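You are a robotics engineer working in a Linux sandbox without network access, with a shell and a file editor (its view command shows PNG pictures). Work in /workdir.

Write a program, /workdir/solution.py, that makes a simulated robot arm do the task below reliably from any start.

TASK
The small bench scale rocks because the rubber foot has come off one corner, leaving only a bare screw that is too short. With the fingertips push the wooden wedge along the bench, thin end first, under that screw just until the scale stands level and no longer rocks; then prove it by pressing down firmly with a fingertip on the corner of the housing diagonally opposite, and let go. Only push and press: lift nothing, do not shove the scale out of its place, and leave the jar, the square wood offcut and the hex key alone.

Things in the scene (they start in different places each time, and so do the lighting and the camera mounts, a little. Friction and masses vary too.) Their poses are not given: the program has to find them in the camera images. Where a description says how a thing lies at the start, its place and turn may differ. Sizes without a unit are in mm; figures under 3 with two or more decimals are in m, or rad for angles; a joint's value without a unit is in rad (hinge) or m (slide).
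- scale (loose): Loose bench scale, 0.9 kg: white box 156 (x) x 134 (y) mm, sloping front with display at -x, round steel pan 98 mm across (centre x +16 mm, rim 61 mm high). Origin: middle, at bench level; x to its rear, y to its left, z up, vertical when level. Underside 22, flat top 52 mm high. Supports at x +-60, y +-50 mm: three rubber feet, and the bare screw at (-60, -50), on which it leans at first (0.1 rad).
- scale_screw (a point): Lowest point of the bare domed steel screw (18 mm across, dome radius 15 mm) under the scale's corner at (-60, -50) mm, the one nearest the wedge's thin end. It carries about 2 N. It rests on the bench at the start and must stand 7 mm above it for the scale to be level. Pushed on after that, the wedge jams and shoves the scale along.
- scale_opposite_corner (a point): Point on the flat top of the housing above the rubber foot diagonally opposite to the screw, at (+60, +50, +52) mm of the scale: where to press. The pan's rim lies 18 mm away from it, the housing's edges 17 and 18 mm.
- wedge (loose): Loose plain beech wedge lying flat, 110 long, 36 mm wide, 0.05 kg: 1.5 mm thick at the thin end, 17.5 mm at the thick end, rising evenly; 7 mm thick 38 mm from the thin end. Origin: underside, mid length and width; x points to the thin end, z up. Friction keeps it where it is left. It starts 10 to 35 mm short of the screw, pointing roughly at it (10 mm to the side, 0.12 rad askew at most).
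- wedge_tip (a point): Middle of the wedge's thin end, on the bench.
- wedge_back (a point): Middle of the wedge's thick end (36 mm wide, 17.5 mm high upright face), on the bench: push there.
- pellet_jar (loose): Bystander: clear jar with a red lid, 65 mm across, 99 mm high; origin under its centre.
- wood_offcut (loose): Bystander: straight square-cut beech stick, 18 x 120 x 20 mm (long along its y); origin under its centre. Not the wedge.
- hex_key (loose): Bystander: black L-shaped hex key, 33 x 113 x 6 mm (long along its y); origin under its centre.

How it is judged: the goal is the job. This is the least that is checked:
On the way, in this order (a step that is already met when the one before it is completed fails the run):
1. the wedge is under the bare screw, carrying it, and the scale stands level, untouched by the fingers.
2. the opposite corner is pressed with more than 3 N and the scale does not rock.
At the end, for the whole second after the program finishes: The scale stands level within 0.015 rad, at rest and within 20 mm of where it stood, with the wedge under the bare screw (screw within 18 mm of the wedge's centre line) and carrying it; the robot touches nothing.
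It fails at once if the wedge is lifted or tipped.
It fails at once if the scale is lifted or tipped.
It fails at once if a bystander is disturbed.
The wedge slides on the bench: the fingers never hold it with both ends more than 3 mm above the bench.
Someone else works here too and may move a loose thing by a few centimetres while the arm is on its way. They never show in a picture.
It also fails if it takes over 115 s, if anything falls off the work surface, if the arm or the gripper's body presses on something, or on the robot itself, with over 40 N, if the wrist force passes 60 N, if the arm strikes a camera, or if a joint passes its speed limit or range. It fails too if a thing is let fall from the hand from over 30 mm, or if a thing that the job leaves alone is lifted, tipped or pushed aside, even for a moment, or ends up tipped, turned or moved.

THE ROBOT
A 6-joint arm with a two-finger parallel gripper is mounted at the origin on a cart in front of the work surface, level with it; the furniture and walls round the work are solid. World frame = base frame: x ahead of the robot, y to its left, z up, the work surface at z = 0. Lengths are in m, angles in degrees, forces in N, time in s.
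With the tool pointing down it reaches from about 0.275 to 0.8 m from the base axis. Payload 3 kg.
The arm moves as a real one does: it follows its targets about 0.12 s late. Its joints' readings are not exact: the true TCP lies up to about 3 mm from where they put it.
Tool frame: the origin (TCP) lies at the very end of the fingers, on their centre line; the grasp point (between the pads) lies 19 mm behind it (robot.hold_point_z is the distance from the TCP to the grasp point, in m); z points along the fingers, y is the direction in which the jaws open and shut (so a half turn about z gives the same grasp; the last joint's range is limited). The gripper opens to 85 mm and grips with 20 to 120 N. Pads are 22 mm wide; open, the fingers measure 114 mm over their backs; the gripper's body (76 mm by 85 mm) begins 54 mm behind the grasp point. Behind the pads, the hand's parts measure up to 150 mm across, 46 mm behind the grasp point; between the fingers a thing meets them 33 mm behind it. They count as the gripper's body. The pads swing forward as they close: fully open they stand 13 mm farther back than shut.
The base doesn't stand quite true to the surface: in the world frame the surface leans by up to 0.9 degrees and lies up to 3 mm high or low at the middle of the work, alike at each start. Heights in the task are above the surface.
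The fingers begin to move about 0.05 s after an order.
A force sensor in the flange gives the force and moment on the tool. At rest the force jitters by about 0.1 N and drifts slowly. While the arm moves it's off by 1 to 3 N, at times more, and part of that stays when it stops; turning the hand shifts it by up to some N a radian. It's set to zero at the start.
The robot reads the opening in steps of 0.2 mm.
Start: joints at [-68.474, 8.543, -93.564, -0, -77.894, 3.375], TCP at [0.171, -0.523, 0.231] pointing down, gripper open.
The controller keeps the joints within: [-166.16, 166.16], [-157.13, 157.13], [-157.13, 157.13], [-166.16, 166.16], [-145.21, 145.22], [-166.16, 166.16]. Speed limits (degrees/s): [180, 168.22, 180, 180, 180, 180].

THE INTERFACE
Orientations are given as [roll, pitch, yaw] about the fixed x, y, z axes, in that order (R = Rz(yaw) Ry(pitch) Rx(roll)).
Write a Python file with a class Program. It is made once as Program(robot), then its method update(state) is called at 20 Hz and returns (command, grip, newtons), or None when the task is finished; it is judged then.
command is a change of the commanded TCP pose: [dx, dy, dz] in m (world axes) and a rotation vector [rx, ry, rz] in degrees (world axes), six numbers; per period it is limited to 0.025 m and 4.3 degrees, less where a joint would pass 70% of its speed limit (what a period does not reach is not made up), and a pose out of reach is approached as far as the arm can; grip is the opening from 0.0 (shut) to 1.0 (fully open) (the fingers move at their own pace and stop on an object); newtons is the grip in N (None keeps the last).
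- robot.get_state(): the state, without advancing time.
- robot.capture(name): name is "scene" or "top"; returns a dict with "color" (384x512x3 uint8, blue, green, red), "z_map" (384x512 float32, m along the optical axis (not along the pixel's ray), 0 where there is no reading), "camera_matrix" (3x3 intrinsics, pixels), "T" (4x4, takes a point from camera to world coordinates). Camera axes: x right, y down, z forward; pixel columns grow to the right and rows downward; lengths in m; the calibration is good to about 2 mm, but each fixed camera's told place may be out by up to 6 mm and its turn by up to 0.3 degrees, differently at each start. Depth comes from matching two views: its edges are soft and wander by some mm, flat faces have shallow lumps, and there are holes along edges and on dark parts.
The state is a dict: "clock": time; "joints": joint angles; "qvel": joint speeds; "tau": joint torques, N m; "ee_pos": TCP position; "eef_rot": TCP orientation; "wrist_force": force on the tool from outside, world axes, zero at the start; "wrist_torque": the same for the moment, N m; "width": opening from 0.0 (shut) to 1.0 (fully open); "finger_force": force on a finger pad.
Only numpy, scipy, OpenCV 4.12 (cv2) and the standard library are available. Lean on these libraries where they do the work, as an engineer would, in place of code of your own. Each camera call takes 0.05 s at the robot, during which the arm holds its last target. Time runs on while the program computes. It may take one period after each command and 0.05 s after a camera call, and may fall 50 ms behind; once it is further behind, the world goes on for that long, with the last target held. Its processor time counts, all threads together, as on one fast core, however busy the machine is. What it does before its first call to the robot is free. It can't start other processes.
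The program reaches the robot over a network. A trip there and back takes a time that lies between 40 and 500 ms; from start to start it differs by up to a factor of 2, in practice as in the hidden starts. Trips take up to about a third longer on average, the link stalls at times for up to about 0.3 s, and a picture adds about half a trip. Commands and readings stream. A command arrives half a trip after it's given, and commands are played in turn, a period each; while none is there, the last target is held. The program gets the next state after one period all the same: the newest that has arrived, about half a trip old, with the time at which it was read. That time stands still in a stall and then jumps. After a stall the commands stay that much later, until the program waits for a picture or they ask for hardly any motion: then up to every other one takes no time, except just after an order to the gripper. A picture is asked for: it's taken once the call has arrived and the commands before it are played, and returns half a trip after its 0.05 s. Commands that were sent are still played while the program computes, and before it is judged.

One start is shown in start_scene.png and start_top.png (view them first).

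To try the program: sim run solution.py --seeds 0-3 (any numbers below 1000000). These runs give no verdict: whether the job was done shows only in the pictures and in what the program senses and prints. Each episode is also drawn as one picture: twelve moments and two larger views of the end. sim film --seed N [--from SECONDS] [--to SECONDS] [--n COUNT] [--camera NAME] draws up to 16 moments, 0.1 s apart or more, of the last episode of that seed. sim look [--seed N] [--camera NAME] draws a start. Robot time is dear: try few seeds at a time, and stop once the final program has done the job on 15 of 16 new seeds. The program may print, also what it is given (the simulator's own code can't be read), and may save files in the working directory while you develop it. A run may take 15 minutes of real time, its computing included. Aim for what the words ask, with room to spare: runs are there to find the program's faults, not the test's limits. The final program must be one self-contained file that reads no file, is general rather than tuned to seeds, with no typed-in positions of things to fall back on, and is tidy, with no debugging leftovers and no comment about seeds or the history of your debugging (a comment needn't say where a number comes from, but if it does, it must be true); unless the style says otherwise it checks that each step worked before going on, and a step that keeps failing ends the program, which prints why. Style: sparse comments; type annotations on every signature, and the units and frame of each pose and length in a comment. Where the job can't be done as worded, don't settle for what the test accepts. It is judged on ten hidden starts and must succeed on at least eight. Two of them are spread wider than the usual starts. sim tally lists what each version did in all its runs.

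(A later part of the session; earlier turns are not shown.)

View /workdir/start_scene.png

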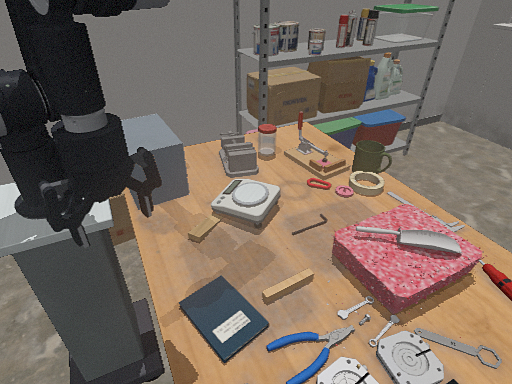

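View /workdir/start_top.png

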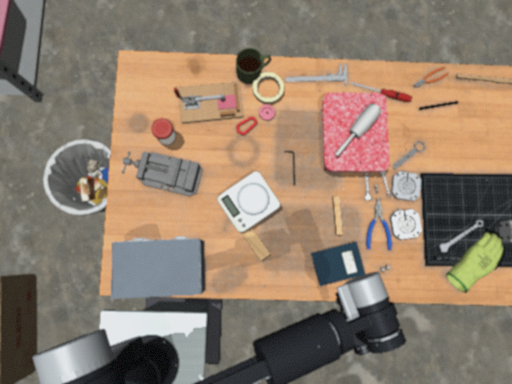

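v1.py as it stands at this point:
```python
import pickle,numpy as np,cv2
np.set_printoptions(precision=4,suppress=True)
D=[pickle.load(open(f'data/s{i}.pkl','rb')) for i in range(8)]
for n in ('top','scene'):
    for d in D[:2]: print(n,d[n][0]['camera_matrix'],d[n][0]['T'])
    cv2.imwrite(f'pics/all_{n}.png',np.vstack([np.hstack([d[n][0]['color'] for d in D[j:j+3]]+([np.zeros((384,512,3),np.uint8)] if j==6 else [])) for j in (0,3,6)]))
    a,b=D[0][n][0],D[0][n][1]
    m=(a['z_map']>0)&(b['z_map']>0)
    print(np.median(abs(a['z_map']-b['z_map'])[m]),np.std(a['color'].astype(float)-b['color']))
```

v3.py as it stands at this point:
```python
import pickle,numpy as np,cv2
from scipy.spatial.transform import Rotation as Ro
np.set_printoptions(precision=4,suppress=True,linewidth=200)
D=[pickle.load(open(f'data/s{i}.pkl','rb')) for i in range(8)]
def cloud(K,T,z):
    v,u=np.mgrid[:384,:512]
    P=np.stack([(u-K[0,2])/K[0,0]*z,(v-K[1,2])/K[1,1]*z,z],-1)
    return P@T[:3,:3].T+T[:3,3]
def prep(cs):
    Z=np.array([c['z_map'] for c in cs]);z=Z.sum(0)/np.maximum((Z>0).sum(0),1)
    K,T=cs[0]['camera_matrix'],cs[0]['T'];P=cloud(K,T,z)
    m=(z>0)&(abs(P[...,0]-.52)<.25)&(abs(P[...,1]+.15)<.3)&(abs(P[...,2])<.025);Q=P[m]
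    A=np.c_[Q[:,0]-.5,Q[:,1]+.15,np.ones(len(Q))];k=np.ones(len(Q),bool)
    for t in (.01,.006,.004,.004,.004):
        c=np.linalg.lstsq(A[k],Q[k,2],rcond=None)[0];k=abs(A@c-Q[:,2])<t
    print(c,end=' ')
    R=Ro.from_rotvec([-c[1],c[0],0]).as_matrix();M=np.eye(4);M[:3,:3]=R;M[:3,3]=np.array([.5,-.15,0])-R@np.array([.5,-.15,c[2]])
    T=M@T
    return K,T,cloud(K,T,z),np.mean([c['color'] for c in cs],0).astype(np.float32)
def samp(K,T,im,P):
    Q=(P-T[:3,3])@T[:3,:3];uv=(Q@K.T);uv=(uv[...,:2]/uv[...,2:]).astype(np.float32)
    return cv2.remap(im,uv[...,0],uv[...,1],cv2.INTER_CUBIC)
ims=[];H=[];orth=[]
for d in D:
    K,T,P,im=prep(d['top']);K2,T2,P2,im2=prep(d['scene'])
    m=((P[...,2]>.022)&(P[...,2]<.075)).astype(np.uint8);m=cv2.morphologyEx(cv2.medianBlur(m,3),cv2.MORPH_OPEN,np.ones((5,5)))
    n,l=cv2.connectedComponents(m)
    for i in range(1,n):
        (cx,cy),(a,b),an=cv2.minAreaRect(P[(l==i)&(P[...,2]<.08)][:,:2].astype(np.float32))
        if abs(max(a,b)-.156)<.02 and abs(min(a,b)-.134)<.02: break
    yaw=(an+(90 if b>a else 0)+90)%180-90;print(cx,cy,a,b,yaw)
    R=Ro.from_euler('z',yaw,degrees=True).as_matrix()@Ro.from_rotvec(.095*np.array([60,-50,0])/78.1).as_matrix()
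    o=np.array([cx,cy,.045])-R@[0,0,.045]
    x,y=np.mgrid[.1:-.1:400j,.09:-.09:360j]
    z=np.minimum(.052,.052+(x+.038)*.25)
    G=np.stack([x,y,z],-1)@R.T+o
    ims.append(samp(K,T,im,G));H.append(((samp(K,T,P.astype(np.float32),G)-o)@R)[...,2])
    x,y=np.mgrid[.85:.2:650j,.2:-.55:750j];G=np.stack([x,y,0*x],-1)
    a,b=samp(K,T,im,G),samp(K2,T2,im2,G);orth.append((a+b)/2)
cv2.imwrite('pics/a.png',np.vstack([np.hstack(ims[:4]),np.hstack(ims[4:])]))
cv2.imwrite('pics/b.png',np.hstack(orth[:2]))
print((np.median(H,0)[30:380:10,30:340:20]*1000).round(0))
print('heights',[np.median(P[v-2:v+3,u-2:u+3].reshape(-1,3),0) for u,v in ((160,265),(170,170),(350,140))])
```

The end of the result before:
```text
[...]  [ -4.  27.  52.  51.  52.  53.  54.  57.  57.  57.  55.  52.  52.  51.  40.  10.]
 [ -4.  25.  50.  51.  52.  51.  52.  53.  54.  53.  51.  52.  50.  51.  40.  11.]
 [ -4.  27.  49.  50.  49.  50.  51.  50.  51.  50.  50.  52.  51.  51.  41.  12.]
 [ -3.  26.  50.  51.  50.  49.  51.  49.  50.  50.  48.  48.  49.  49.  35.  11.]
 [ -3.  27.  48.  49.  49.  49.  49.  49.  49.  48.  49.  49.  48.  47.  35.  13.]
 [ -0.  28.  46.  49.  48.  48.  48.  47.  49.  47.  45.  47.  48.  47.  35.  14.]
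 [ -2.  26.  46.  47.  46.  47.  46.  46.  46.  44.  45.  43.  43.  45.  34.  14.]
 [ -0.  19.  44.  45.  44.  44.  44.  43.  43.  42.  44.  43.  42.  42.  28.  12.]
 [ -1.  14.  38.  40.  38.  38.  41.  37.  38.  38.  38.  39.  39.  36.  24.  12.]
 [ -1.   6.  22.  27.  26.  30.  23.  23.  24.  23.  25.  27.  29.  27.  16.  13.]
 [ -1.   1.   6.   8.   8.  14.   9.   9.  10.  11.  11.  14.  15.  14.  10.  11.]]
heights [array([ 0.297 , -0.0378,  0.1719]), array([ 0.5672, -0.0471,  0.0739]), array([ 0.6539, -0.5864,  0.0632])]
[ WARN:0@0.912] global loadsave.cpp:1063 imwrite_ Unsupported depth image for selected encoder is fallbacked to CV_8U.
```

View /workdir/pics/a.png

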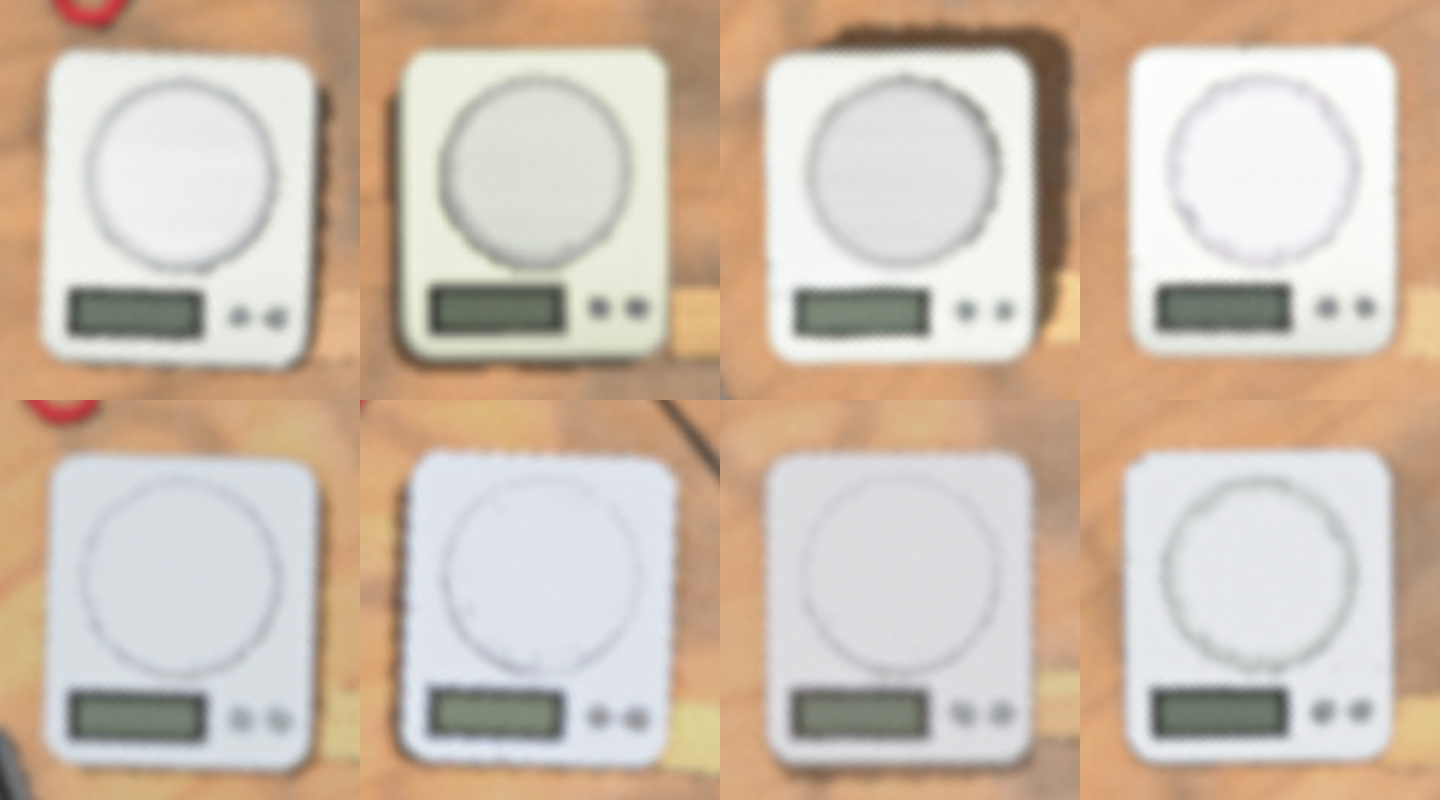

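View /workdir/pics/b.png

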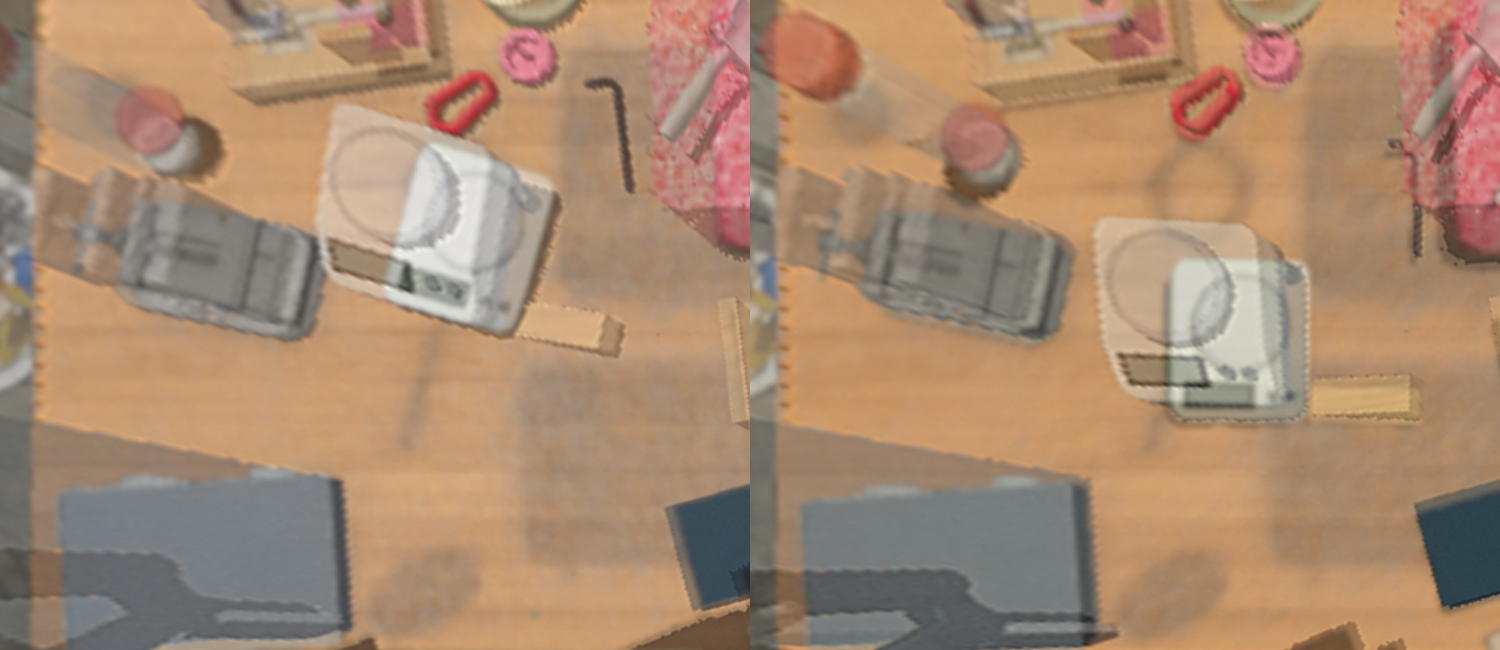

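```bash
cd /workdir; cat > vision.py <<'E'
"""Level a rocking bench scale by pushing a wedge under its bare screw, then press to prove it.

Lengths are in m, angles in rad, forces in N and times in s unless a comment says otherwise.
Frames: world (robot base); bench (world, tilted and shifted so that the bench top is z = 0);
scale and wedge (as in the task); tool (origin at the TCP). A pose is a 4x4 matrix.
"""
from __future__ import annotations

from dataclasses import dataclass
from typing import Any, Callable, Generator, Optional

import cv2
import numpy as np
from scipy import ndimage, optimize
from scipy.spatial.transform import Rotation

Array = np.ndarray

# Scale, m, scale frame.
SCALE_HALF = np.array([0.078, 0.067])
SCALE_TOP, PAN_TOP, PAN_X, PAN_RADIUS = 0.052, 0.0605, 0.016, 0.049
FRONT_X, FRONT_SLOPE = -0.038, 0.25  # where the front starts to fall (m), and how fast (m/m)
DISPLAY_CENTRE, DISPLAY_HALF = np.array([-0.0545, 0.020]), np.array([0.012, 0.034])
SCREW = np.array([-0.060, -0.050, 0.007])
PRESS_POINT = np.array([0.060, 0.050, 0.052])
ROCK_AXIS = np.array([60.0, -50.0, 0.0]) / np.hypot(60.0, 50.0)  # through the feet it rocks on
ROCK_ARM = 0.0768  # m, from that axis to the screw and to the opposite foot
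FULL_LEAN = 0.093  # rad, with the screw on the bench

# Wedge, m, wedge frame.
WEDGE_HALF = np.array([0.055, 0.018])
WEDGE_MID, WEDGE_SLOPE = 0.0095, 0.016 / 0.110  # thickness at mid length (m), rise (m/m)
LEVEL_DEPTH = 0.038  # how far the thin end is past the screw when the scale is level

UP = np.array([0.0, 0.0, 1.0])
REACH = (0.30, 0.85)  # m from the base axis: where things are looked for


class StepFailed(Exception):
    """A step cannot be done; the message says why."""


def pose(x: float, y: float, yaw: float, lean: float = 0.0) -> Array:
    """Pose on the bench from x, y (m, bench frame), yaw and lean about ROCK_AXIS (rad)."""
    matrix = np.eye(4)
    matrix[:3, :3] = cv2.Rodrigues(yaw * UP)[0] @ cv2.Rodrigues(lean * ROCK_AXIS)[0]
    matrix[:2, 3] = x, y
    return matrix


def apply(matrix: Array, points: Array) -> Array:
    """Points (m) from a pose's own frame to its parent frame."""
    return points @ matrix[:3, :3].T + matrix[:3, 3]


def local(matrix: Array, points: Array) -> Array:
    """Points (m) from a pose's parent frame to its own frame."""
    return (points - matrix[:3, 3]) @ matrix[:3, :3]


def heading(direction: Array) -> float:
    """Angle (rad) of a direction about z, in the direction's frame."""
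    return float(np.arctan2(direction[1], direction[0]))


def wrap(angle: float) -> float:
    """An angle (rad) brought within half a turn of zero."""
    return (angle + np.pi) % (2 * np.pi) - np.pi


def on_housing(xy: Array) -> Array:
    """Points on top of the housing (m, scale frame)."""
    z = SCALE_TOP + FRONT_SLOPE * np.minimum(xy[..., :1] - FRONT_X, 0.0)
    return np.concatenate([xy, z], axis=-1)


def on_wedge(xy: Array) -> Array:
    """Points on top of the wedge (m, wedge frame)."""
    return np.concatenate([xy, WEDGE_MID - WEDGE_SLOPE * xy[..., :1]], axis=-1)


def rectangle(centre: Array, half: Array, corner: float) -> tuple[Array, Array]:
    """Points along a rectangle's sides, `corner` short of their ends, and outward normals (m, any frame)."""
    points, normals = [], []
    for normal in np.array([[1.0, 0.0], [-1.0, 0.0], [0.0, 1.0], [0.0, -1.0]]):
        along = np.abs(normal[::-1])
        reach = half @ along - corner
        for step in np.linspace(-reach, reach, int(reach / 0.0015) + 1):
            points.append(centre + normal * half + step * along)
            normals.append(normal)
    return np.array(points), np.array(normals)


class View:
    """The mean of some pictures from one camera, referred to the bench plane seen in them."""

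    def __init__(self, shots: list[dict[str, Array]]) -> None:
        self.color = np.mean([shot["color"] for shot in shots], axis=0, dtype=np.float32)
        depths = np.array([shot["z_map"] for shot in shots])
        count = (depths > 0).sum(axis=0)
        nearest = ndimage.distance_transform_edt(count == 0, return_distances=False, return_indices=True)
        depth = (depths.sum(axis=0) / np.maximum(count, 1))[tuple(nearest)]  # m
        self.depth = depth.astype(np.float32)
        self.intrinsics = np.asarray(shots[0]["camera_matrix"])
        rows, cols = np.indices(depth.shape)
        cloud = np.dstack([cols * depth, rows * depth, depth]) @ np.linalg.inv(self.intrinsics).T
        told = np.asarray(shots[0]["T"])  # camera pose, world frame
        self.bench = self._fit_bench(apply(told, cloud[::3, ::3].reshape(-1, 3)))  # pose, world frame
        self.camera = np.linalg.inv(self.bench) @ told  # pose, bench frame
        self.cloud = apply(self.camera, cloud)  # m, bench frame

    @staticmethod
    def _fit_bench(points: Array) -> Array:
        """The bench's pose from a point cloud (m, both world frame)."""
        radius = np.hypot(points[:, 0], points[:, 1])
        points = points[(np.abs(points[:, 2]) < 0.03) & (radius > REACH[0]) & (radius < REACH[1])]
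        design = np.c_[points[:, :2], np.ones(len(points))]
        plane = np.array([0.0, 0.0, np.median(points[:, 2])])
        for band in (0.012, 0.007, 0.004, 0.004, 0.004):
            keep = np.abs(design @ plane - points[:, 2]) < band
            plane = np.linalg.lstsq(design[keep], points[keep, 2], rcond=None)[0]
        bench = np.eye(4)
        bench[:3, :3] = Rotation.from_rotvec([plane[1], -plane[0], 0.0]).as_matrix()
        bench[2, 3] = plane[2]
        return bench

    def shift(self, offset: Array) -> None:
        """Correct the camera's place by an offset (m, bench frame)."""
        self.camera[:3, 3] += offset
        self.cloud += offset

    def project(self, points: Array) -> Array:
        """Pixel column and row of points (m, bench frame)."""
        rays = local(self.camera, points) @ self.intrinsics.T
        return rays[..., :2] / rays[..., 2:]

    def sample(self, image: Array, points: Array) -> Array:
        """Image values at a 2-D grid of points (m, bench frame)."""
        return lookup(image, self.project(points))

    def sees(self, points: Array) -> Array:
        """Which points of a list (m, bench frame) have nothing well in front of them."""
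        closest = self.sample(cv2.erode(self.depth, np.ones((3, 3))), points[None])[0]
        return closest > local(self.camera, points)[:, 2] - 0.035


def lookup(image: Array, pixels: Array) -> Array:
    """Image values at a 2-D grid of pixel positions."""
    return cv2.remap(image, pixels.astype(np.float32), None, cv2.INTER_CUBIC, borderMode=cv2.BORDER_REPLICATE)


def spot_scale(view: View) -> Array:
    """Rough x, y (m) and yaw (rad) of the scale, bench frame: a pale box with a dark display."""
    height = cv2.medianBlur(view.cloud[..., 2].astype(np.float32), 3)
    darkest, brightest = view.color.min(axis=2), view.color.max(axis=2)
    pale = (darkest > 0.72 * brightest) & (darkest > 0.7 * np.median(brightest[np.abs(height) < 0.004]))
    labels, _ = ndimage.label(ndimage.binary_opening(pale & (height > 0.02) & (height < 0.08)))
    best, best_contrast = None, 0.25
    for label in np.flatnonzero(np.bincount(labels.ravel())[1:] > 600) + 1:
        blob = labels == label
        (x, y), size, degrees = cv2.minAreaRect(view.cloud[blob][:, :2].astype(np.float32))
        if np.abs(np.sort(size)[::-1] - 2 * SCALE_HALF).max() > 0.025:
            continue
        display = on_housing(rectangle(DISPLAY_CENTRE, 0.6 * DISPLAY_HALF, 0.0)[0])[None]
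        for yaw in np.radians(degrees + np.arange(0, 360, 90)):
            shade = view.sample(darkest, apply(pose(x, y, yaw), display)).mean()
            contrast = 1.0 - shade / np.median(darkest[blob])
            if contrast > best_contrast:
                best, best_contrast = np.array([x, y, wrap(yaw)]), contrast
    if best is None:
        raise StepFailed("the scale is not to be seen")
    return best


def fit_scale(view: View, guess: Array, lean: float, outline: bool = True) -> Array:
    """Refine x, y (m) and yaw (rad), bench frame, on the display's edges and the housing's outline.

    The display alone is too small to give the yaw, which then stays as guessed.
    """
    points, normals = rectangle(DISPLAY_CENTRE, DISPLAY_HALF, 0.004)
    on_display = np.ones(len(points), bool)
    if outline:
        rim, outward = rectangle(np.zeros(2), SCALE_HALF, 0.018)
        points, normals = np.r_[points, rim], np.r_[normals, -outward]
        on_display = np.r_[on_display, np.zeros(len(rim), bool)]
    edge, beside = on_housing(points), on_housing(points + 0.001 * normals[:, ::-1] * [1, -1])
    fit = np.r_[guess, 0.0, 0.0]  # the last two: how far white bleeds over each kind of edge, pixels
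    for search in (5.0, 2.5, 1.5) if not outline else (3.5, 2.0, 1.5):
        start = pose(*fit[:3], lean)
        pixels = view.project(apply(start, edge))
        across = (view.project(apply(start, beside)) - pixels)[:, ::-1] * [1, -1]
        across /= np.linalg.norm(across, axis=1, keepdims=True)
        steps = np.arange(-search, search + 0.01, 0.1)
        probes = pixels[:, None] + steps[:, None] * across[:, None]
        blue = np.ascontiguousarray(view.color[..., 0])
        rise = lookup(blue, probes + 0.8 * across[:, None]) - lookup(blue, probes - 0.8 * across[:, None])
        rise = ndimage.gaussian_filter1d(rise, 2.0, axis=1)
        found = pixels + steps[rise.argmax(axis=1), None] * across
        good = (rise.max(axis=1) > 12.0) & view.sees(apply(start, edge))
        if good.mean() < 0.5:
            raise StepFailed("the scale's edges are not to be seen")

        def misfit(p: Array) -> Array:
            moved = view.project(apply(pose(*p[:3], lean), edge))
            error = ((moved - found) * across).sum(axis=1) - np.where(on_display, p[3], p[4])
            return np.r_[error[good], p[3:], 0.0 if outline else 1e4 * (p[2] - guess[2])]

        fit = optimize.least_squares(misfit, fit, loss="soft_l1", f_scale=0.3, x_scale="jac").x
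    view.dbg = fit, np.median(np.abs(misfit(fit))), good.mean(), misfit(fit), good, normals, on_display
    return fit[:3]


def measure_lean(view: View, scale: Array, lean: float) -> float:
    """Lean (rad) of the scale's top in the depth map, given x, y, yaw (m, rad, bench frame) and a guess."""
    points = local(pose(*scale, lean), view.cloud.reshape(-1, 3))
    points = points[(np.abs(points[:, :2]) < SCALE_HALF - 0.010).all(axis=1)]
    radius = np.hypot(points[:, 0] - PAN_X, points[:, 1])
    error = points[:, 2] - np.where(radius < PAN_RADIUS, PAN_TOP, on_housing(points[:, :2])[:, 2])
    keep = (np.abs(radius - PAN_RADIUS) > 0.006) & (np.abs(error) < 0.015)
    return lean + float(np.polyfit(points[keep] @ np.cross(UP, ROCK_AXIS), error[keep], 1)[0])


def spot_wedge(views: list[View], scale: Array) -> Array:
    """Rough x, y (m) and yaw (rad) of the ramp near the screw, given the scale's pose; bench frame."""
    cell, cells = 0.002, 240  # a height map of cells x cells, each `cell` m wide
    screw = apply(scale, SCREW)
    corner = screw[:2] - cell * cells / 2
    total, weight = np.zeros((2, cells, cells), np.float32)
    for view in views:
        points = view.cloud.reshape(-1, 3)
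        points = points[(np.abs(points[:, :2] - screw[:2]) < cell * (cells / 2 - 1)).all(axis=1)]
        off_scale = (np.abs(local(scale, points)[:, :2]) > SCALE_HALF + 0.010).any(axis=1)
        points = points[off_scale & (points[:, 2] < 0.03)]
        index = tuple(np.rint((points[:, :2] - corner) / cell).astype(int).T)
        np.add.at(total, index, np.maximum(points[:, 2], -0.005))
        np.add.at(weight, index, 1.0)
    total, weight = (cv2.GaussianBlur(layer, (0, 0), 0.8) for layer in (total, weight))
    known = (weight > 0.1).astype(np.float32)
    height = known * total / np.maximum(weight, 0.1)
    centres = np.dstack(np.indices((cells, cells))) * cell + corner
    patch = np.dstack([*(np.indices((81, 81)) - 40) * cell, np.zeros((81, 81))])

    def summed(layer: Array, kernel: Array) -> Array:
        return cv2.filter2D(layer, -1, kernel.astype(np.float32), borderType=cv2.BORDER_CONSTANT)

    best, best_score = None, 0.45
    for yaw in heading(scale[:3, 1]) + np.radians(np.arange(-60, 61, 3)):
        turn = pose(0.0, 0.0, yaw)
        xy = local(turn, patch)[..., :2]
        window = (np.abs(xy) < WEDGE_HALF + 0.014).all(axis=2)
        ramp = on_wedge(xy)[..., 2] * (np.abs(xy) < WEDGE_HALF).all(axis=2)
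        ramp = cv2.GaussianBlur(ramp, (0, 0), 1.3) * window
        count = np.maximum(summed(known, window), 1.0)
        mean_h, mean_r = summed(height, window) / count, summed(known, ramp) / count
        covariance = summed(height, ramp) / count - mean_h * mean_r
        var_h = summed(height**2, window) / count - mean_h**2
        var_r = summed(known, ramp**2) / count - mean_r**2
        score = 1.0 - (var_h + var_r - 2 * covariance) / np.maximum(var_r, 1e-6)
        ahead = (screw[:2] - centres) @ turn[:2, :2]
        score[(count < 0.55 * window.sum()) | (var_r < 1e-5) | (ahead[..., 0] < -0.02)] = 0.0
        if score.max() > best_score:
            best, best_score = np.r_[centres.reshape(-1, 2)[score.argmax()], yaw], score.max()
    if best is None:
        raise StepFailed("the wedge is not to be seen near the screw")
    views[0].score = best_score
    return best


def fit_wedge(views: list[View], guess: Array) -> Array:
    """Refine the wedge's x, y (m) and yaw (rad), bench frame, by laying its edges on colour steps."""
    length, width = WEDGE_HALF
    back_l, back_r, tip_l, tip_r = on_wedge(np.array([[-length, width], [-length, -width],
                                                      [length, width], [length, -width]]))
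    start = pose(*guess)
    layers = []
    for view in views:
        eye = local(start, view.camera[:3, 3])
        lines = [(back_l, back_r, 2), (back_l, tip_l, 6), (back_r, tip_r, 6)]
        facing = np.array([-eye[0], eye[1], -eye[1]]) > 0.4 * eye[2]
        lines += [(a * [1, 1, 0], b * [1, 1, 0], n) for (a, b, n), seen in zip(lines, facing) if seen]
        if facing[0]:
            lines += [(end, end * [1, 1, 0], 1) for end in (back_l, back_r)]
        pieces = np.concatenate([np.linspace(a, b, 6 * n + 2)[1:-1].reshape(n, 6, 3) for a, b, n in lines])
        placed = apply(start, pieces)
        tall = cv2.dilate((view.cloud[..., 2] > 0.028).astype(np.float32), np.ones((3, 3)))
        pieces = pieces[view.sample(tall, placed).max(axis=1) < 0.5]
        if len(pieces) == 0:
            continue
        pixels = view.project(apply(start, pieces))
        across = (pixels[:, -1:] - pixels[:, :1])[..., ::-1] * [1, -1]
        across *= 0.8 / np.linalg.norm(across, axis=2, keepdims=True)
        blue, green, red = cv2.split(np.log(cv2.GaussianBlur(view.color, (0, 0), 0.6) + 20.0))
        grey = cv2.GaussianBlur(view.color, (0, 0), 0.6).mean(axis=2)
        layers.append((view, pieces, across, np.dstack([grey / 300.0, 3.0 * (green - red), blue - green])))

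    def contrast(trials: Array) -> Array:
        cos, sin = np.cos(trials[:, 2, None, None]), np.sin(trials[:, 2, None, None])
        total = np.zeros(len(trials))
        for view, pieces, across, image in layers:
            x, y, z = pieces.transpose(2, 0, 1)
            placed = np.stack([trials[:, 0, None, None] + cos * x - sin * y,
                               trials[:, 1, None, None] + sin * x + cos * y, z + 0.0 * cos], axis=-1)
            pixels = view.project(placed)
            one, other = (lookup(image, (pixels + side).reshape(len(trials), -1, 2)) for side in (across, -across))
            step = np.abs((one - other).reshape(placed.shape).mean(axis=2))
            total += np.log1p(step / 0.04).sum(axis=(1, 2))
        return total

    best = guess
    for size in (0.0012, 0.0004, 0.00015):  # m
        grid = (np.indices((9, 9, 9)).reshape(3, -1).T - 4) * size
        trials = best + grid * [1.0, 1.0, 20.0]
        best = trials[contrast(trials).argmax()]
    return best
E
cat > t1.py <<'E'
import pickle,time,sys
from vision import *
np.set_printoptions(precision=2,suppress=True,linewidth=200)
def draw(v,S,W,z=7):
    c=v.project((W[:3,3]*.65+S[:3,3]*.35)+[0,0,.02]).astype(int)-[45,38]
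    im=cv2.resize(v.color[c[1]:c[1]+76,c[0]:c[0]+90],None,fx=5,fy=5,interpolation=cv2.INTER_CUBIC).clip(0,255).astype(np.uint8)
    for M,P in ((S,on_housing(rectangle(DISPLAY_CENTRE,DISPLAY_HALF,0)[0])),(S,on_housing(rectangle(np.zeros(2),SCALE_HALF,.01)[0])),(W,on_wedge(rectangle(np.zeros(2),WEDGE_HALF,0)[0])),(S,SCREW[None])):
        for p in (v.project(apply(M,P))-c+.5)*5-.5: cv2.circle(im,tuple(np.rint(p).astype(int)),1,(255,0,0),-1)
    return im
if __name__=='__main__':
  ims=[];E=[]
  for i in range(8):
    d=pickle.load(open(f'data/s{i}.pkl','rb'));t=time.process_time()
    a,b=View(d['top'][:2]),View(d['scene'][:2])
    s=fit_scale(a,spot_scale(a),FULL_LEAN);s2=fit_scale(b,s,FULL_LEAN,False)
    f,_,_,e,g,n,od=a.dbg;e=e[:-3];n=n[g];od=od[g]
    E.append([e[(od==o)&((n==k).all(1))].mean() for o in (1,0) for k in ([1,0],[-1,0],[0,1],[0,-1])])
    b.shift(np.r_[(s-s2)[:2],0]);S=pose(*s,FULL_LEAN)
    print(i,s*1000,(s-s2)*1000,a.dbg[0][3:],np.array(a.dbg[1:3]),np.array(b.dbg[1:3]),'lean',np.array([measure_lean(v,s,FULL_LEAN) for v in (a,b)])*1000)
    w0=spot_wedge([a,b],S);w=fit_wedge([a,b],w0);t=time.process_time()-t;W=pose(*w)
    rel=lambda q:np.r_[local(W,np.r_[q[:2],0])[:2],q[2]-w[2]]*1000
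    print('   score %.2f'%a.score,'coarse',rel(w0),'top',rel(fit_wedge([a],w0)),'scene',rel(fit_wedge([b],w0)),'screw',(local(W,apply(S,SCREW))-[.055,0,0])[:2]*1000,'ang %.3f t %.2f'%(wrap(w[2]-s[2]-np.pi/2),t))
    ims.append(np.hstack([draw(a,S,W),draw(b,S,W)]))
  print(np.array(E),np.mean(E,0))
  cv2.imwrite('pics/a.png',np.vstack([np.hstack(ims[i:i+2]) for i in (0,2,4,6)]))
E
python3 t1.py
```

View /workdir/pics/a.png

```text
0 [ 606.47 -266.22 -276.09] [ 4.22  3.85 -0.  ] [-0.15 -0.07] [0.15 1.  ] [0.08 1.  ] lean [99.05 98.34]
   score 0.92 coarse [ 0.84 -0.06  6.  ] top [ 2.27 -1.37 30.  ] scene [-1.2  -0.12  3.  ] screw [10.44  4.64] ang 0.048 t 0.98
1 [ 507.01 -285.58  -12.22] [-7.98  7.03 -0.  ] [-0.17 -0.24] [0.14 1.  ] [0.07 1.  ] lean [ 83.63 127.05]
   score 0.95 coarse [-0.68  0.93 24.  ] top [-1.56 -1.1   8.  ] scene [-0.01  0.4  -3.  ] screw [22.41 -0.41] ang -0.022 t 0.98
2 [ 528.99 -246.86 -862.02] [ 6.65 -3.21 -0.  ] [-0.09  0.02] [0.11 1.  ] [0.1 1. ] lean [111.47 119.43]
   score 0.94 coarse [-2.31  0.44  0.  ] top [-1.88 -0.52 -5.  ] scene [0.14 0.21 3.  ] screw [12.77 10.27] ang -0.103 t 0.97
3 [ 472.31 -211.64 -553.29] [-0.84 -7.68 -0.  ] [-0.09 -0.19] [0.11 1.  ] [0.08 1.  ] lean [107.14 117.49]
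   score 0.90 coarse [-1.35  0.5  24.  ] top [-0.06 -0.85  4.  ] scene [-0.23  0.14 -3.  ] screw [22.02 -1.95] ang -0.074 t 0.98
4 [ 590.77 -235.71 -625.49] [ 0.44  2.2  -0.  ] [-0.24 -0.  ] [0.11 1.  ] [0.13 1.  ] lean [109.73 112.43]
   score 0.88 coarse [ -2.72  -0.46 -48.  ] top [ -1.13   0.12 -13.  ] scene [ 0.27 -0.1   3.  ] screw [22.83  8.09] ang -0.055 t 0.98
5 [ 582.28 -324.67 -249.21] [-1.94  1.91 -0.  ] [-0.15 -0.04] [0.14 1.  ] [0.14 1.  ] lean [102.01 120.4 ]
   score 0.94 coarse [-0.09 -1.32  8.  ] top [ -1.31   0.36 -10.  ] scene [ 0.19 -0.09  0.  ] screw [9.28 3.67] ang -0.111 t 0.96
6 [ 537.66 -287.04 -268.84] [-0.39 -1.8  -0.  ] [-0.26 -0.12] [0.14 1.  ] [0.08 1.  ] lean [115.97 116.78]
   score 0.93 coarse [-1.19  1.56 48.  ] top [-1.4  -0.88 -5.  ] scene [0.54 0.28 3.  ] screw [15.37 14.34] ang -0.046 t 0.97
7 [ 465.89 -291.41 -610.23] [ 3.68  0.14 -0.  ] [-0.17 -0.02] [0.08 1.  ] [0.08 1.  ] lean [ 97.69 113.96]
   score 0.92 coarse [ 0.56  1.72 80.  ] top [ -1.2   -0.53 -14.  ] scene [ 0.  0. -3.] screw [ 9.94 -9.18] ang 0.079 t 0.96
[[-0.27  0.23  0.24 -0.09  0.08 -0.21  0.02  0.06]
 [-0.33  0.23  0.28 -0.25  0.12 -0.16 -0.02  0.05]
 [-0.31  0.29  0.08 -0.05  0.09 -0.24  0.03  0.06]
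 [-0.21  0.19  0.14 -0.08  0.04 -0.24  0.05  0.08]
 [-0.18  0.19  0.01 -0.07  0.06 -0.17  0.03  0.05]
 [-0.28  0.18  0.24 -0.04  0.08 -0.2   0.02  0.05]
 [-0.24  0.24  0.15 -0.16  0.2  -0.1  -0.05 -0.01]
 [-0.2   0.14  0.15 -0.03  0.07 -0.14  0.01  0.03]] [-0.25  0.21  0.16 -0.1   0.09 -0.18  0.01  0.05]
```

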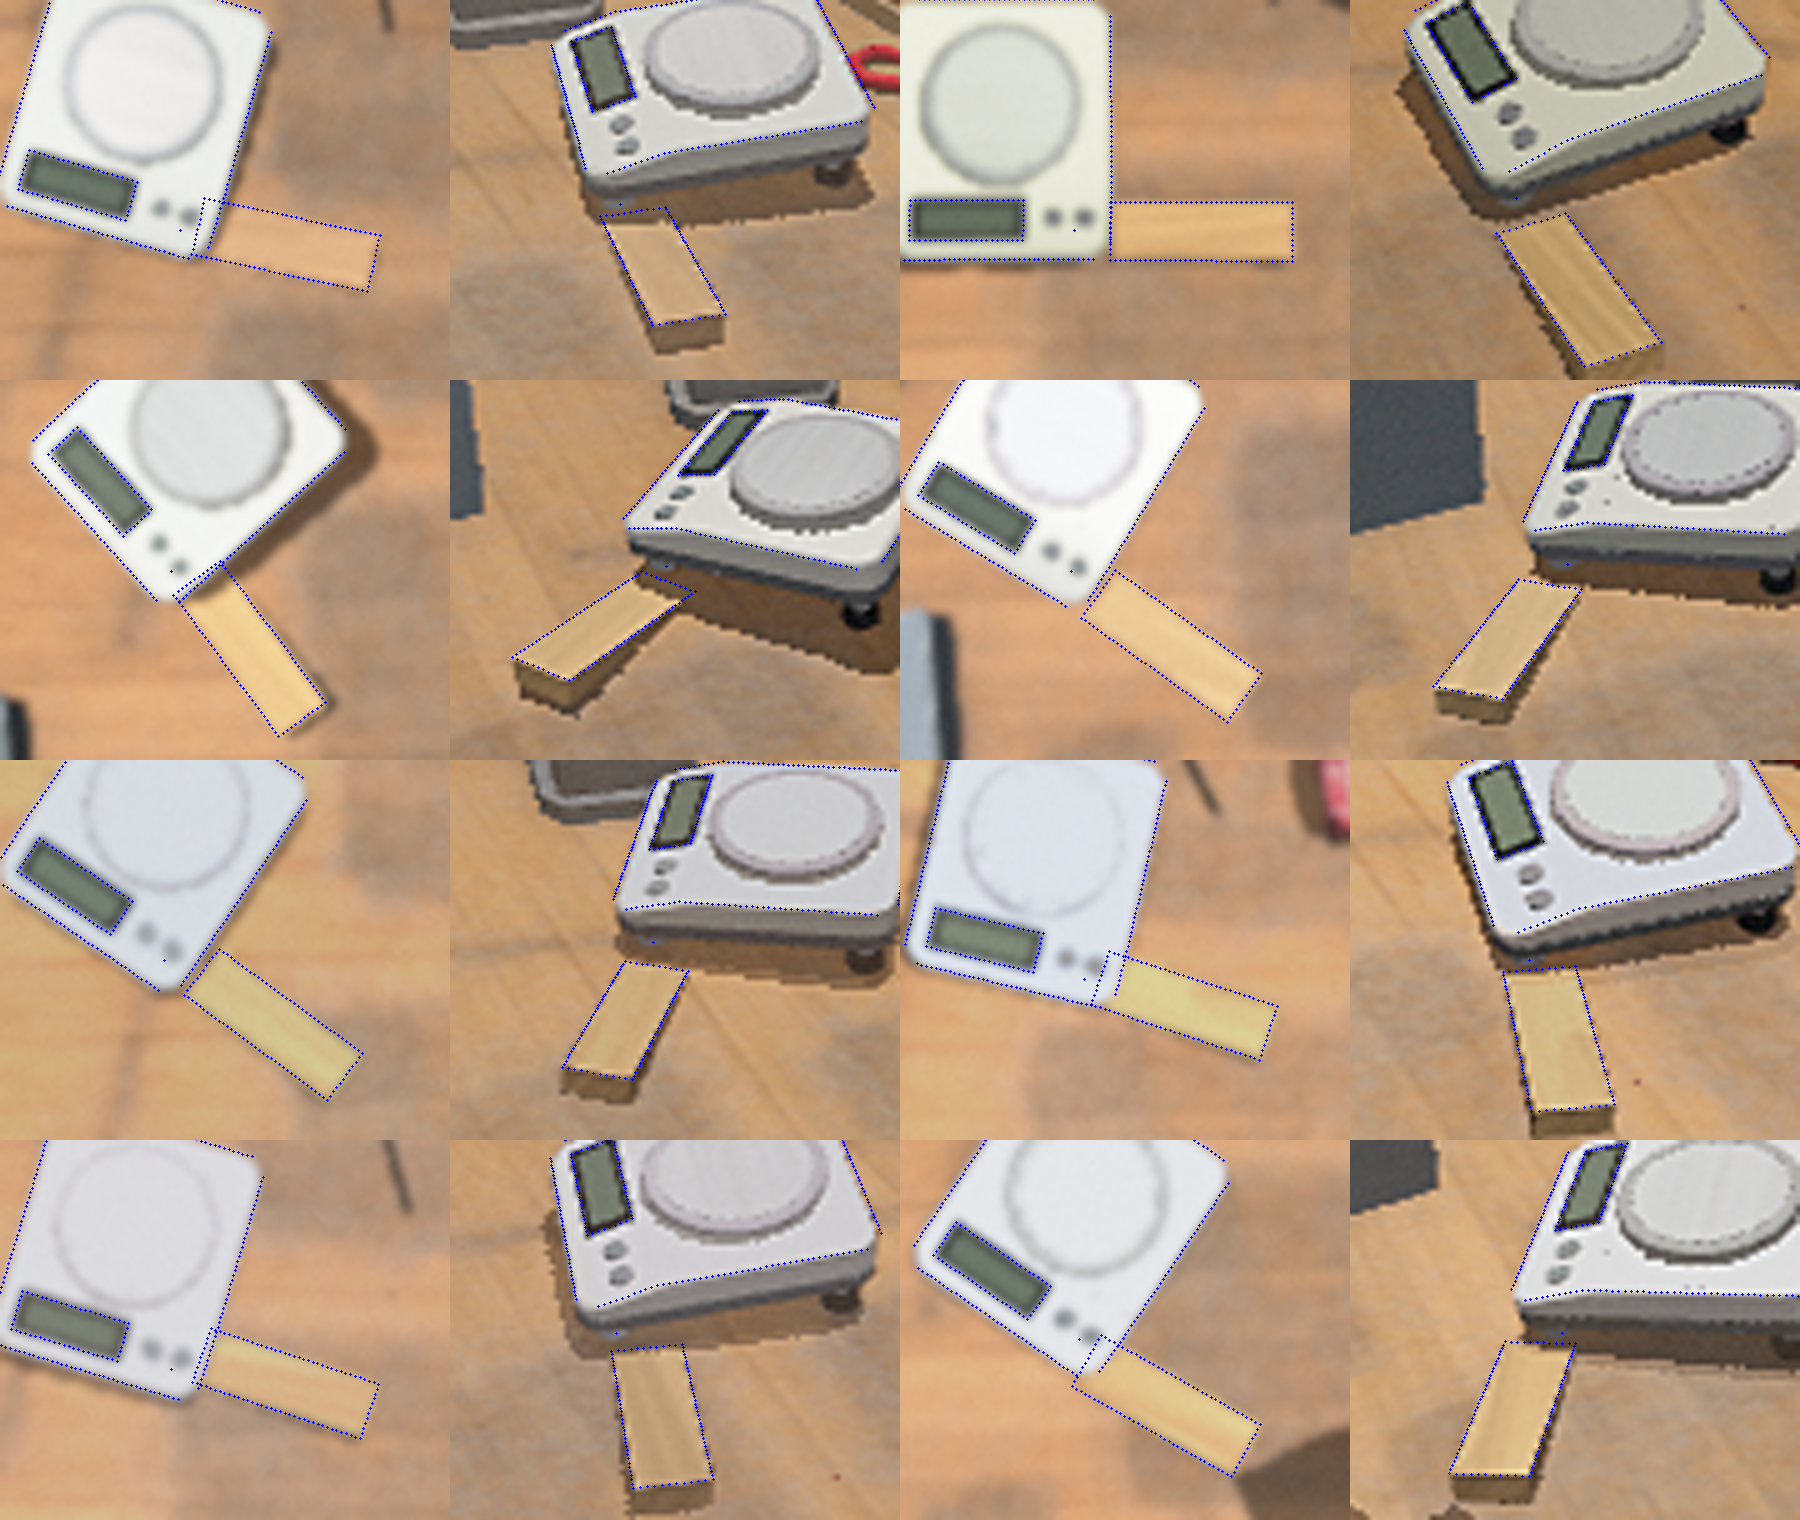

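```bash
cd /workdir; python3 - <<'E'
s=open('vision.py').read()
s=s.replace("""ROCK_ARM = 0.0768  # m, from that axis to the screw and to the opposite foot
FULL_LEAN = 0.093""","""FOOT_RADIUS = 0.009  # it rocks on the rims of those feet
FULL_LEAN = 0.103""")
s=s.replace("matrix[:2, 3] = x, y\n","matrix[:3, 3] = x, y, FOOT_RADIUS * lean\n")
s=s.replace("np.array([-0.0545, 0.020])","np.array([-0.0554, 0.0204])")
open('vision.py','w').write(s)
E
python3 t1.py | tail -24
cat > ex_tail.py <<'E'

import pickle
def tool(yaw,tilt):
    return Rotation.from_euler('z',yaw)*Rotation.from_euler('y',-tilt)*Rotation.from_euler('xyz',[np.pi,0,np.pi])
class Program:
    def __init__(s,robot):
        s.r=robot;s.g=s.run();s.log=[];s.caps=[];s.grip=.19;s.tag=''
    def update(s,st):
        s.st=st
        if not s.log: s.p=st['ee_pos'].copy();s.R=Rotation.from_euler('xyz',st['eef_rot'],degrees=True)
        s.log.append((s.tag,s.p.copy(),st))
        c=next(s.g,None)
        if c is None:
            k='%08d'%(abs(int(s.caps[0]['top'][0]['T'][0,3]*1e9))%10**8);print(k)
            pickle.dump((s.log,s.caps,s.info),open(f'/workdir/data/e{k}.pkl','wb'));return None
        return c,s.grip,40
    def move(s,p,R=None,v=.2,lin=False):
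        R=s.R if R is None else R
        d=p-s.p;rv=(R*s.R.inv()).as_rotvec()
        n=max(int(max(np.linalg.norm(d)/v,np.linalg.norm(rv)/.7)/.05),6)
        t=np.linspace(0,1,n+1);t=t if lin else t*t*(3-2*t)
        for f in np.diff(t):
            s.p=s.p+f*d;yield np.r_[f*d,np.degrees(f*rv)]
        s.R=R
    def wait(s,t):
        for _ in range(int(t/.05)): yield np.zeros(6)
    def look(s,lean=FULL_LEAN):
        yield from s.wait(.5)
        d={n:[s.r.capture(n)] for n in ('top','scene')};d['st']=s.r.get_state();s.caps.append(d)
        try:
            a,b=View(d['top']),View(d['scene'])
            sc=fit_scale(a,spot_scale(a),lean);b.shift(np.r_[(sc-fit_scale(b,sc,lean,False))[:2],0]);S=pose(*sc,lean)
            w=fit_wedge([a,b],spot_wedge([a,b],S));W=pose(*w)
            print(s.tag,round(d['st']['clock'],1),(sc*1000).round(1),(w*1000).round(1),((local(W,apply(S,SCREW))-[.055,0,0])*1000).round(1),[round(measure_lean(v,sc,lean),3) for v in (a,b)])
            s.B,s.S,s.W=a.bench,S,W
        except StepFailed as e: print(s.tag,e)
    def run(s):
        yield from s.look()
        tilt=np.radians(30)
        yaw=heading(s.W[:3,0]);s.tag='go'
        yield from s.move(apply(s.B@s.W,np.array([-.095,0,.12])),tool(yaw,tilt))
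        yield from s.move(apply(s.B@s.W,np.array([-.095,0,.04])),v=.1)
        yield from s.look()
        M=s.B@s.W;yaw=heading(s.W[:3,0])
        yield from s.move(apply(M,np.array([-.085,0,.022])),tool(yaw,tilt),v=.05)
        yield from s.wait(1);f0=s.st['wrist_force'].copy();s.tag='touch'
        while s.st['wrist_force'][2]-f0[2]<3:
            s.p[2]-=.0002;yield np.array([0,0,-.0002,0,0,0])
        z=local(M,s.st['ee_pos'])[2];print('z',z);z+=.003;s.tag='up'
        yield from s.move(apply(M,np.array([-.085,0,z])),v=.05)
        yield from s.look()
        gap=local(s.W,apply(s.S,SCREW))[0]-.055
        s.info=(M,gap);s.tag='push'
        yield from s.wait(.5)
        yield from s.move(apply(M,np.array([-.055-.0095+gap+.025,0,z])),v=.008,lin=True)
        yield from s.look(.035)
        rest=local(s.W,apply(s.S,SCREW))[0]-.055+.038
        yield from s.move(s.p+M[:3,0]*(rest+.006),v=.004,lin=True)
        yield from s.look(0)
        s.tag='back'
        yield from s.move(s.p-M[:3,0]*.02,v=.03)
        yield from s.look(0)
        yield from s.move(s.p+[0,0,.11],v=.1)
        P=apply(s.B@s.S,PRESS_POINT)
        yield from s.move(P+[0,0,.06],tool(heading(s.S[:3,0])+np.radians(138),0))
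        yield from s.move(P+[0,0,.012],v=.05);s.tag='press'
        yield from s.look(0)
        yield from s.wait(.5);f0=s.st['wrist_force'].copy()
        while s.st['wrist_force'][2]-f0[2]<4:
            s.p[2]-=.00012;yield np.array([0,0,-.00012,0,0,0])
        yield from s.wait(.5)
        yield from s.look(0)
        yield from s.move(P+[0,0,.06],v=.05)
E
cat vision.py ex_tail.py > ex.py; time sim run ex.py --seeds 0-1; ls pics data
```

```text
0 [ 606.91 -266.04 -276.11] [ 3.82  4.91 -0.  ] [-0.15 -0.08] [0.18 1.  ] [0.06 1.  ] lean [98.1  96.76]
   score 0.92 coarse [ 1.26 -0.79  3.  ] top [ 2.16 -1.82 27.  ] scene [-0.33  0.08  3.  ] screw [10.88  3.68] ang 0.052 t 1.07
1 [ 507.42 -285.22  -12.74] [-8.53  8.04 -0.  ] [-0.18 -0.25] [0.18 1.  ] [0.08 1.  ] lean [ 82.84 125.52]
   score 0.95 coarse [-1.75  0.1  21.  ] top [-3.05 -1.55  5.  ] scene [-0.42  0.54 -3.  ] screw [21.33 -1.47] ang -0.018 t 1.07
2 [ 529.44 -247.01 -861.99] [ 6.59 -1.82 -0.  ] [-0.08  0.01] [0.19 1.  ] [0.1 1. ] lean [110.96 117.35]
   score 0.93 coarse [-1.37  0.84 -6.  ] top [ -2.3   -1.44 -12.  ] scene [ 0.32  0.45 -6.  ] screw [12.63  8.57] ang -0.096 t 1.04
3 [ 472.88 -211.68 -553.51] [-1.05 -6.41  0.  ] [-0.08 -0.19] [0.2 1. ] [0.06 1.  ] lean [106.13 115.64]
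   score 0.90 coarse [-2.5   1.29 11.  ] top [ -0.45  -1.36 -13.  ] scene [  0.37   0.69 -16.  ] screw [21.98 -3.83] ang -0.061 t 1.05
4 [ 591.24 -235.77 -625.45] [ 0.27  3.51 -0.  ] [-0.24 -0.02] [0.15 1.  ] [0.15 1.  ] lean [109.38 110.39]
   score 0.88 coarse [ -3.2   -1.38 -45.  ] top [ -1.96  -0.37 -13.  ] scene [0.9  0.09 3.  ] screw [22.32  7.37] ang -0.057 t 1.01
5 [ 582.7  -324.45 -249.19] [-2.38  3.02 -0.  ] [-0.13 -0.05] [0.15 1.  ] [0.08 1.  ] lean [100.65 119.43]
   score 0.94 coarse [-0.56 -2.35  8.  ] top [ -1.87  -0.43 -14.  ] scene [0.09 0.04 0.  ] screw [8.81 2.6 ] ang -0.110 t 1.05
6 [ 538.12 -286.88 -269.23] [-0.81 -0.67 -0.  ] [-0.25 -0.14] [0.17 1.  ] [0.06 1.  ] lean [115.48 115.48]
   score 0.94 coarse [-2.08  0.43 45.  ] top [-2.97 -1.54 -8.  ] scene [0.25 0.19 0.  ] screw [14.52 12.99] ang -0.042 t 1.02
7 [ 466.44 -291.44 -610.75] [ 3.53  1.47 -0.  ] [-0.16 -0.02] [0.13 1.  ] [0.09 1.  ] lean [ 97.57 111.22]
   score 0.93 coarse [-0.06  0.6  27.  ] top [ -1.99  -1.34 -16.  ] scene [ 0.22  0.13 -5.  ] screw [  9.31 -10.33] ang 0.080 t 1.01
[[-0.53  0.46  0.33 -0.26  0.14 -0.32  0.01  0.08]
 [-0.58  0.45  0.43 -0.4   0.18 -0.25 -0.02  0.06]
 [-0.57  0.51  0.21 -0.17  0.16 -0.29  0.    0.06]
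 [-0.43  0.39  0.24 -0.2   0.11 -0.34  0.02  0.08]
 [-0.43  0.42  0.18 -0.21  0.14 -0.26  0.    0.06]
 [-0.57  0.39  0.35 -0.17  0.16 -0.3   0.01  0.06]
 [-0.5   0.48  0.25 -0.28  0.27 -0.18 -0.05  0.01]
 [-0.45  0.35  0.26 -0.16  0.15 -0.24 -0.    0.05]] [-0.51  0.43  0.28 -0.23  0.16 -0.27 -0.    0.06]
seed 0: ran (55.19 s, 4.66 s of it while the program computed)
  peaks (forces smoothed over 0.04 s; joint_speed as a share of its limit): {'wrist_N': 16.59, 'joint_speed': 0.21}
  printed:
     1.4 [ 606.9 -266.  -276. ] [ 524.  -361.7 1353.4] [ 9.8  2.8 -0. ] [0.078, 0.099]
    go 6.3 [ 607.  -265.9 -275.6] [ 525.4 -362.9 1340.8] [10.6  5.1 -0. ] [0.104, 0.108]
    z 0.0005358345068981295
    up 16.2 [ 606.9 -265.9 -275.6] [ 524.9 -362.4 1369.8] [10.3  2.7 -0. ] [0.095, 0.123]
    push 26.1 [ 606.8 -265.9 -275.3] [ 534.9 -332.  1310.5] [-21.8   8.4   4.6] [0.023, 0.033]
    push 33.8 [ 607.5 -263.1 -305.5] [ 535.4 -322.6 1396.7] [-25.6   5.3   7. ] [0.001, 0.001]
    back 36.8 [ 607.5 -263.  -306.7] [ 536.2 -307.6 1438.2] [-40.3   3.    7. ] [-0.01, -0.019]
    press the scale is not to be seen
    press the scale is not to be seen
    35650742
seed 1: ran (57.39 s, 6.32 s of it while the program computed)
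  peaks (forces smoothed over 0.04 s; joint_speed as a share of its limit): {'wrist_N': 22.16, 'joint_speed': 0.28}
  printed:
     1.6 [ 507.4 -285.2  -12. ] [ 442.9 -411.6 1527.4] [21.9 -0.4 -0. ] [0.088, 0.128]
    go 6.4 [ 507.6 -285.2  -11.9] [ 443.7 -413.4 1564.5] [23.7 -2.6 -0. ] [0.074, 0.125]
    z 0.003284029522633364
    up 16.2 [ 507.5 -285.2  -11.6] [ 443.1 -413.2 1561.8] [23.4 -2.9 -0. ] [0.08, 0.124]
    push 27.9 [ 508.2 -285.   -10.3] [ 440.8 -360.2 1589.8] [-29.4  -7.3   4.6] [0.003, 0.046]
    push 34.1 [ 507.4 -285.3  -27.1] [ 440.3 -365.  1580.1] [-23.7  -6.    7. ] [-0.015, 0.035]
    back 37.4 [ 507.5 -285.3  -26.3] [ 440.6 -349.7 1588.9] [-39.1  -5.9   7. ] [-0.015, 0.025]
    press 43.5 [ 507.7 -285.3  -27.2] [ 440.5 -347.4 1581.3] [-41.4  -6.    7. ] [-0.001, 0.027]
    press 53.5 [ 507.7 -285.3  -27.6] [ 440.7 -347.5 1577.9] [-41.1  -5.7   7. ] [0.003, 0.039]
    35481731
seed 0 drawn, picture: /workdir/pics/film_10_0.png
seed 1 drawn, picture: /workdir/pics/film_10_1.png
2 run
data:
e35481731.pkl
e35650742.pkl
s0.pkl
s1.pkl
s2.pkl
s3.pkl
s4.pkl
s5.pkl
s6.pkl
s7.pkl

pics:
a.png
all_scene.png
all_top.png
b.png
film_10_0.png
film_10_1.png
z_scene.png
z_top.png

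real	1m2.812s
user	0m0.022s
sys	0m0.004s
```

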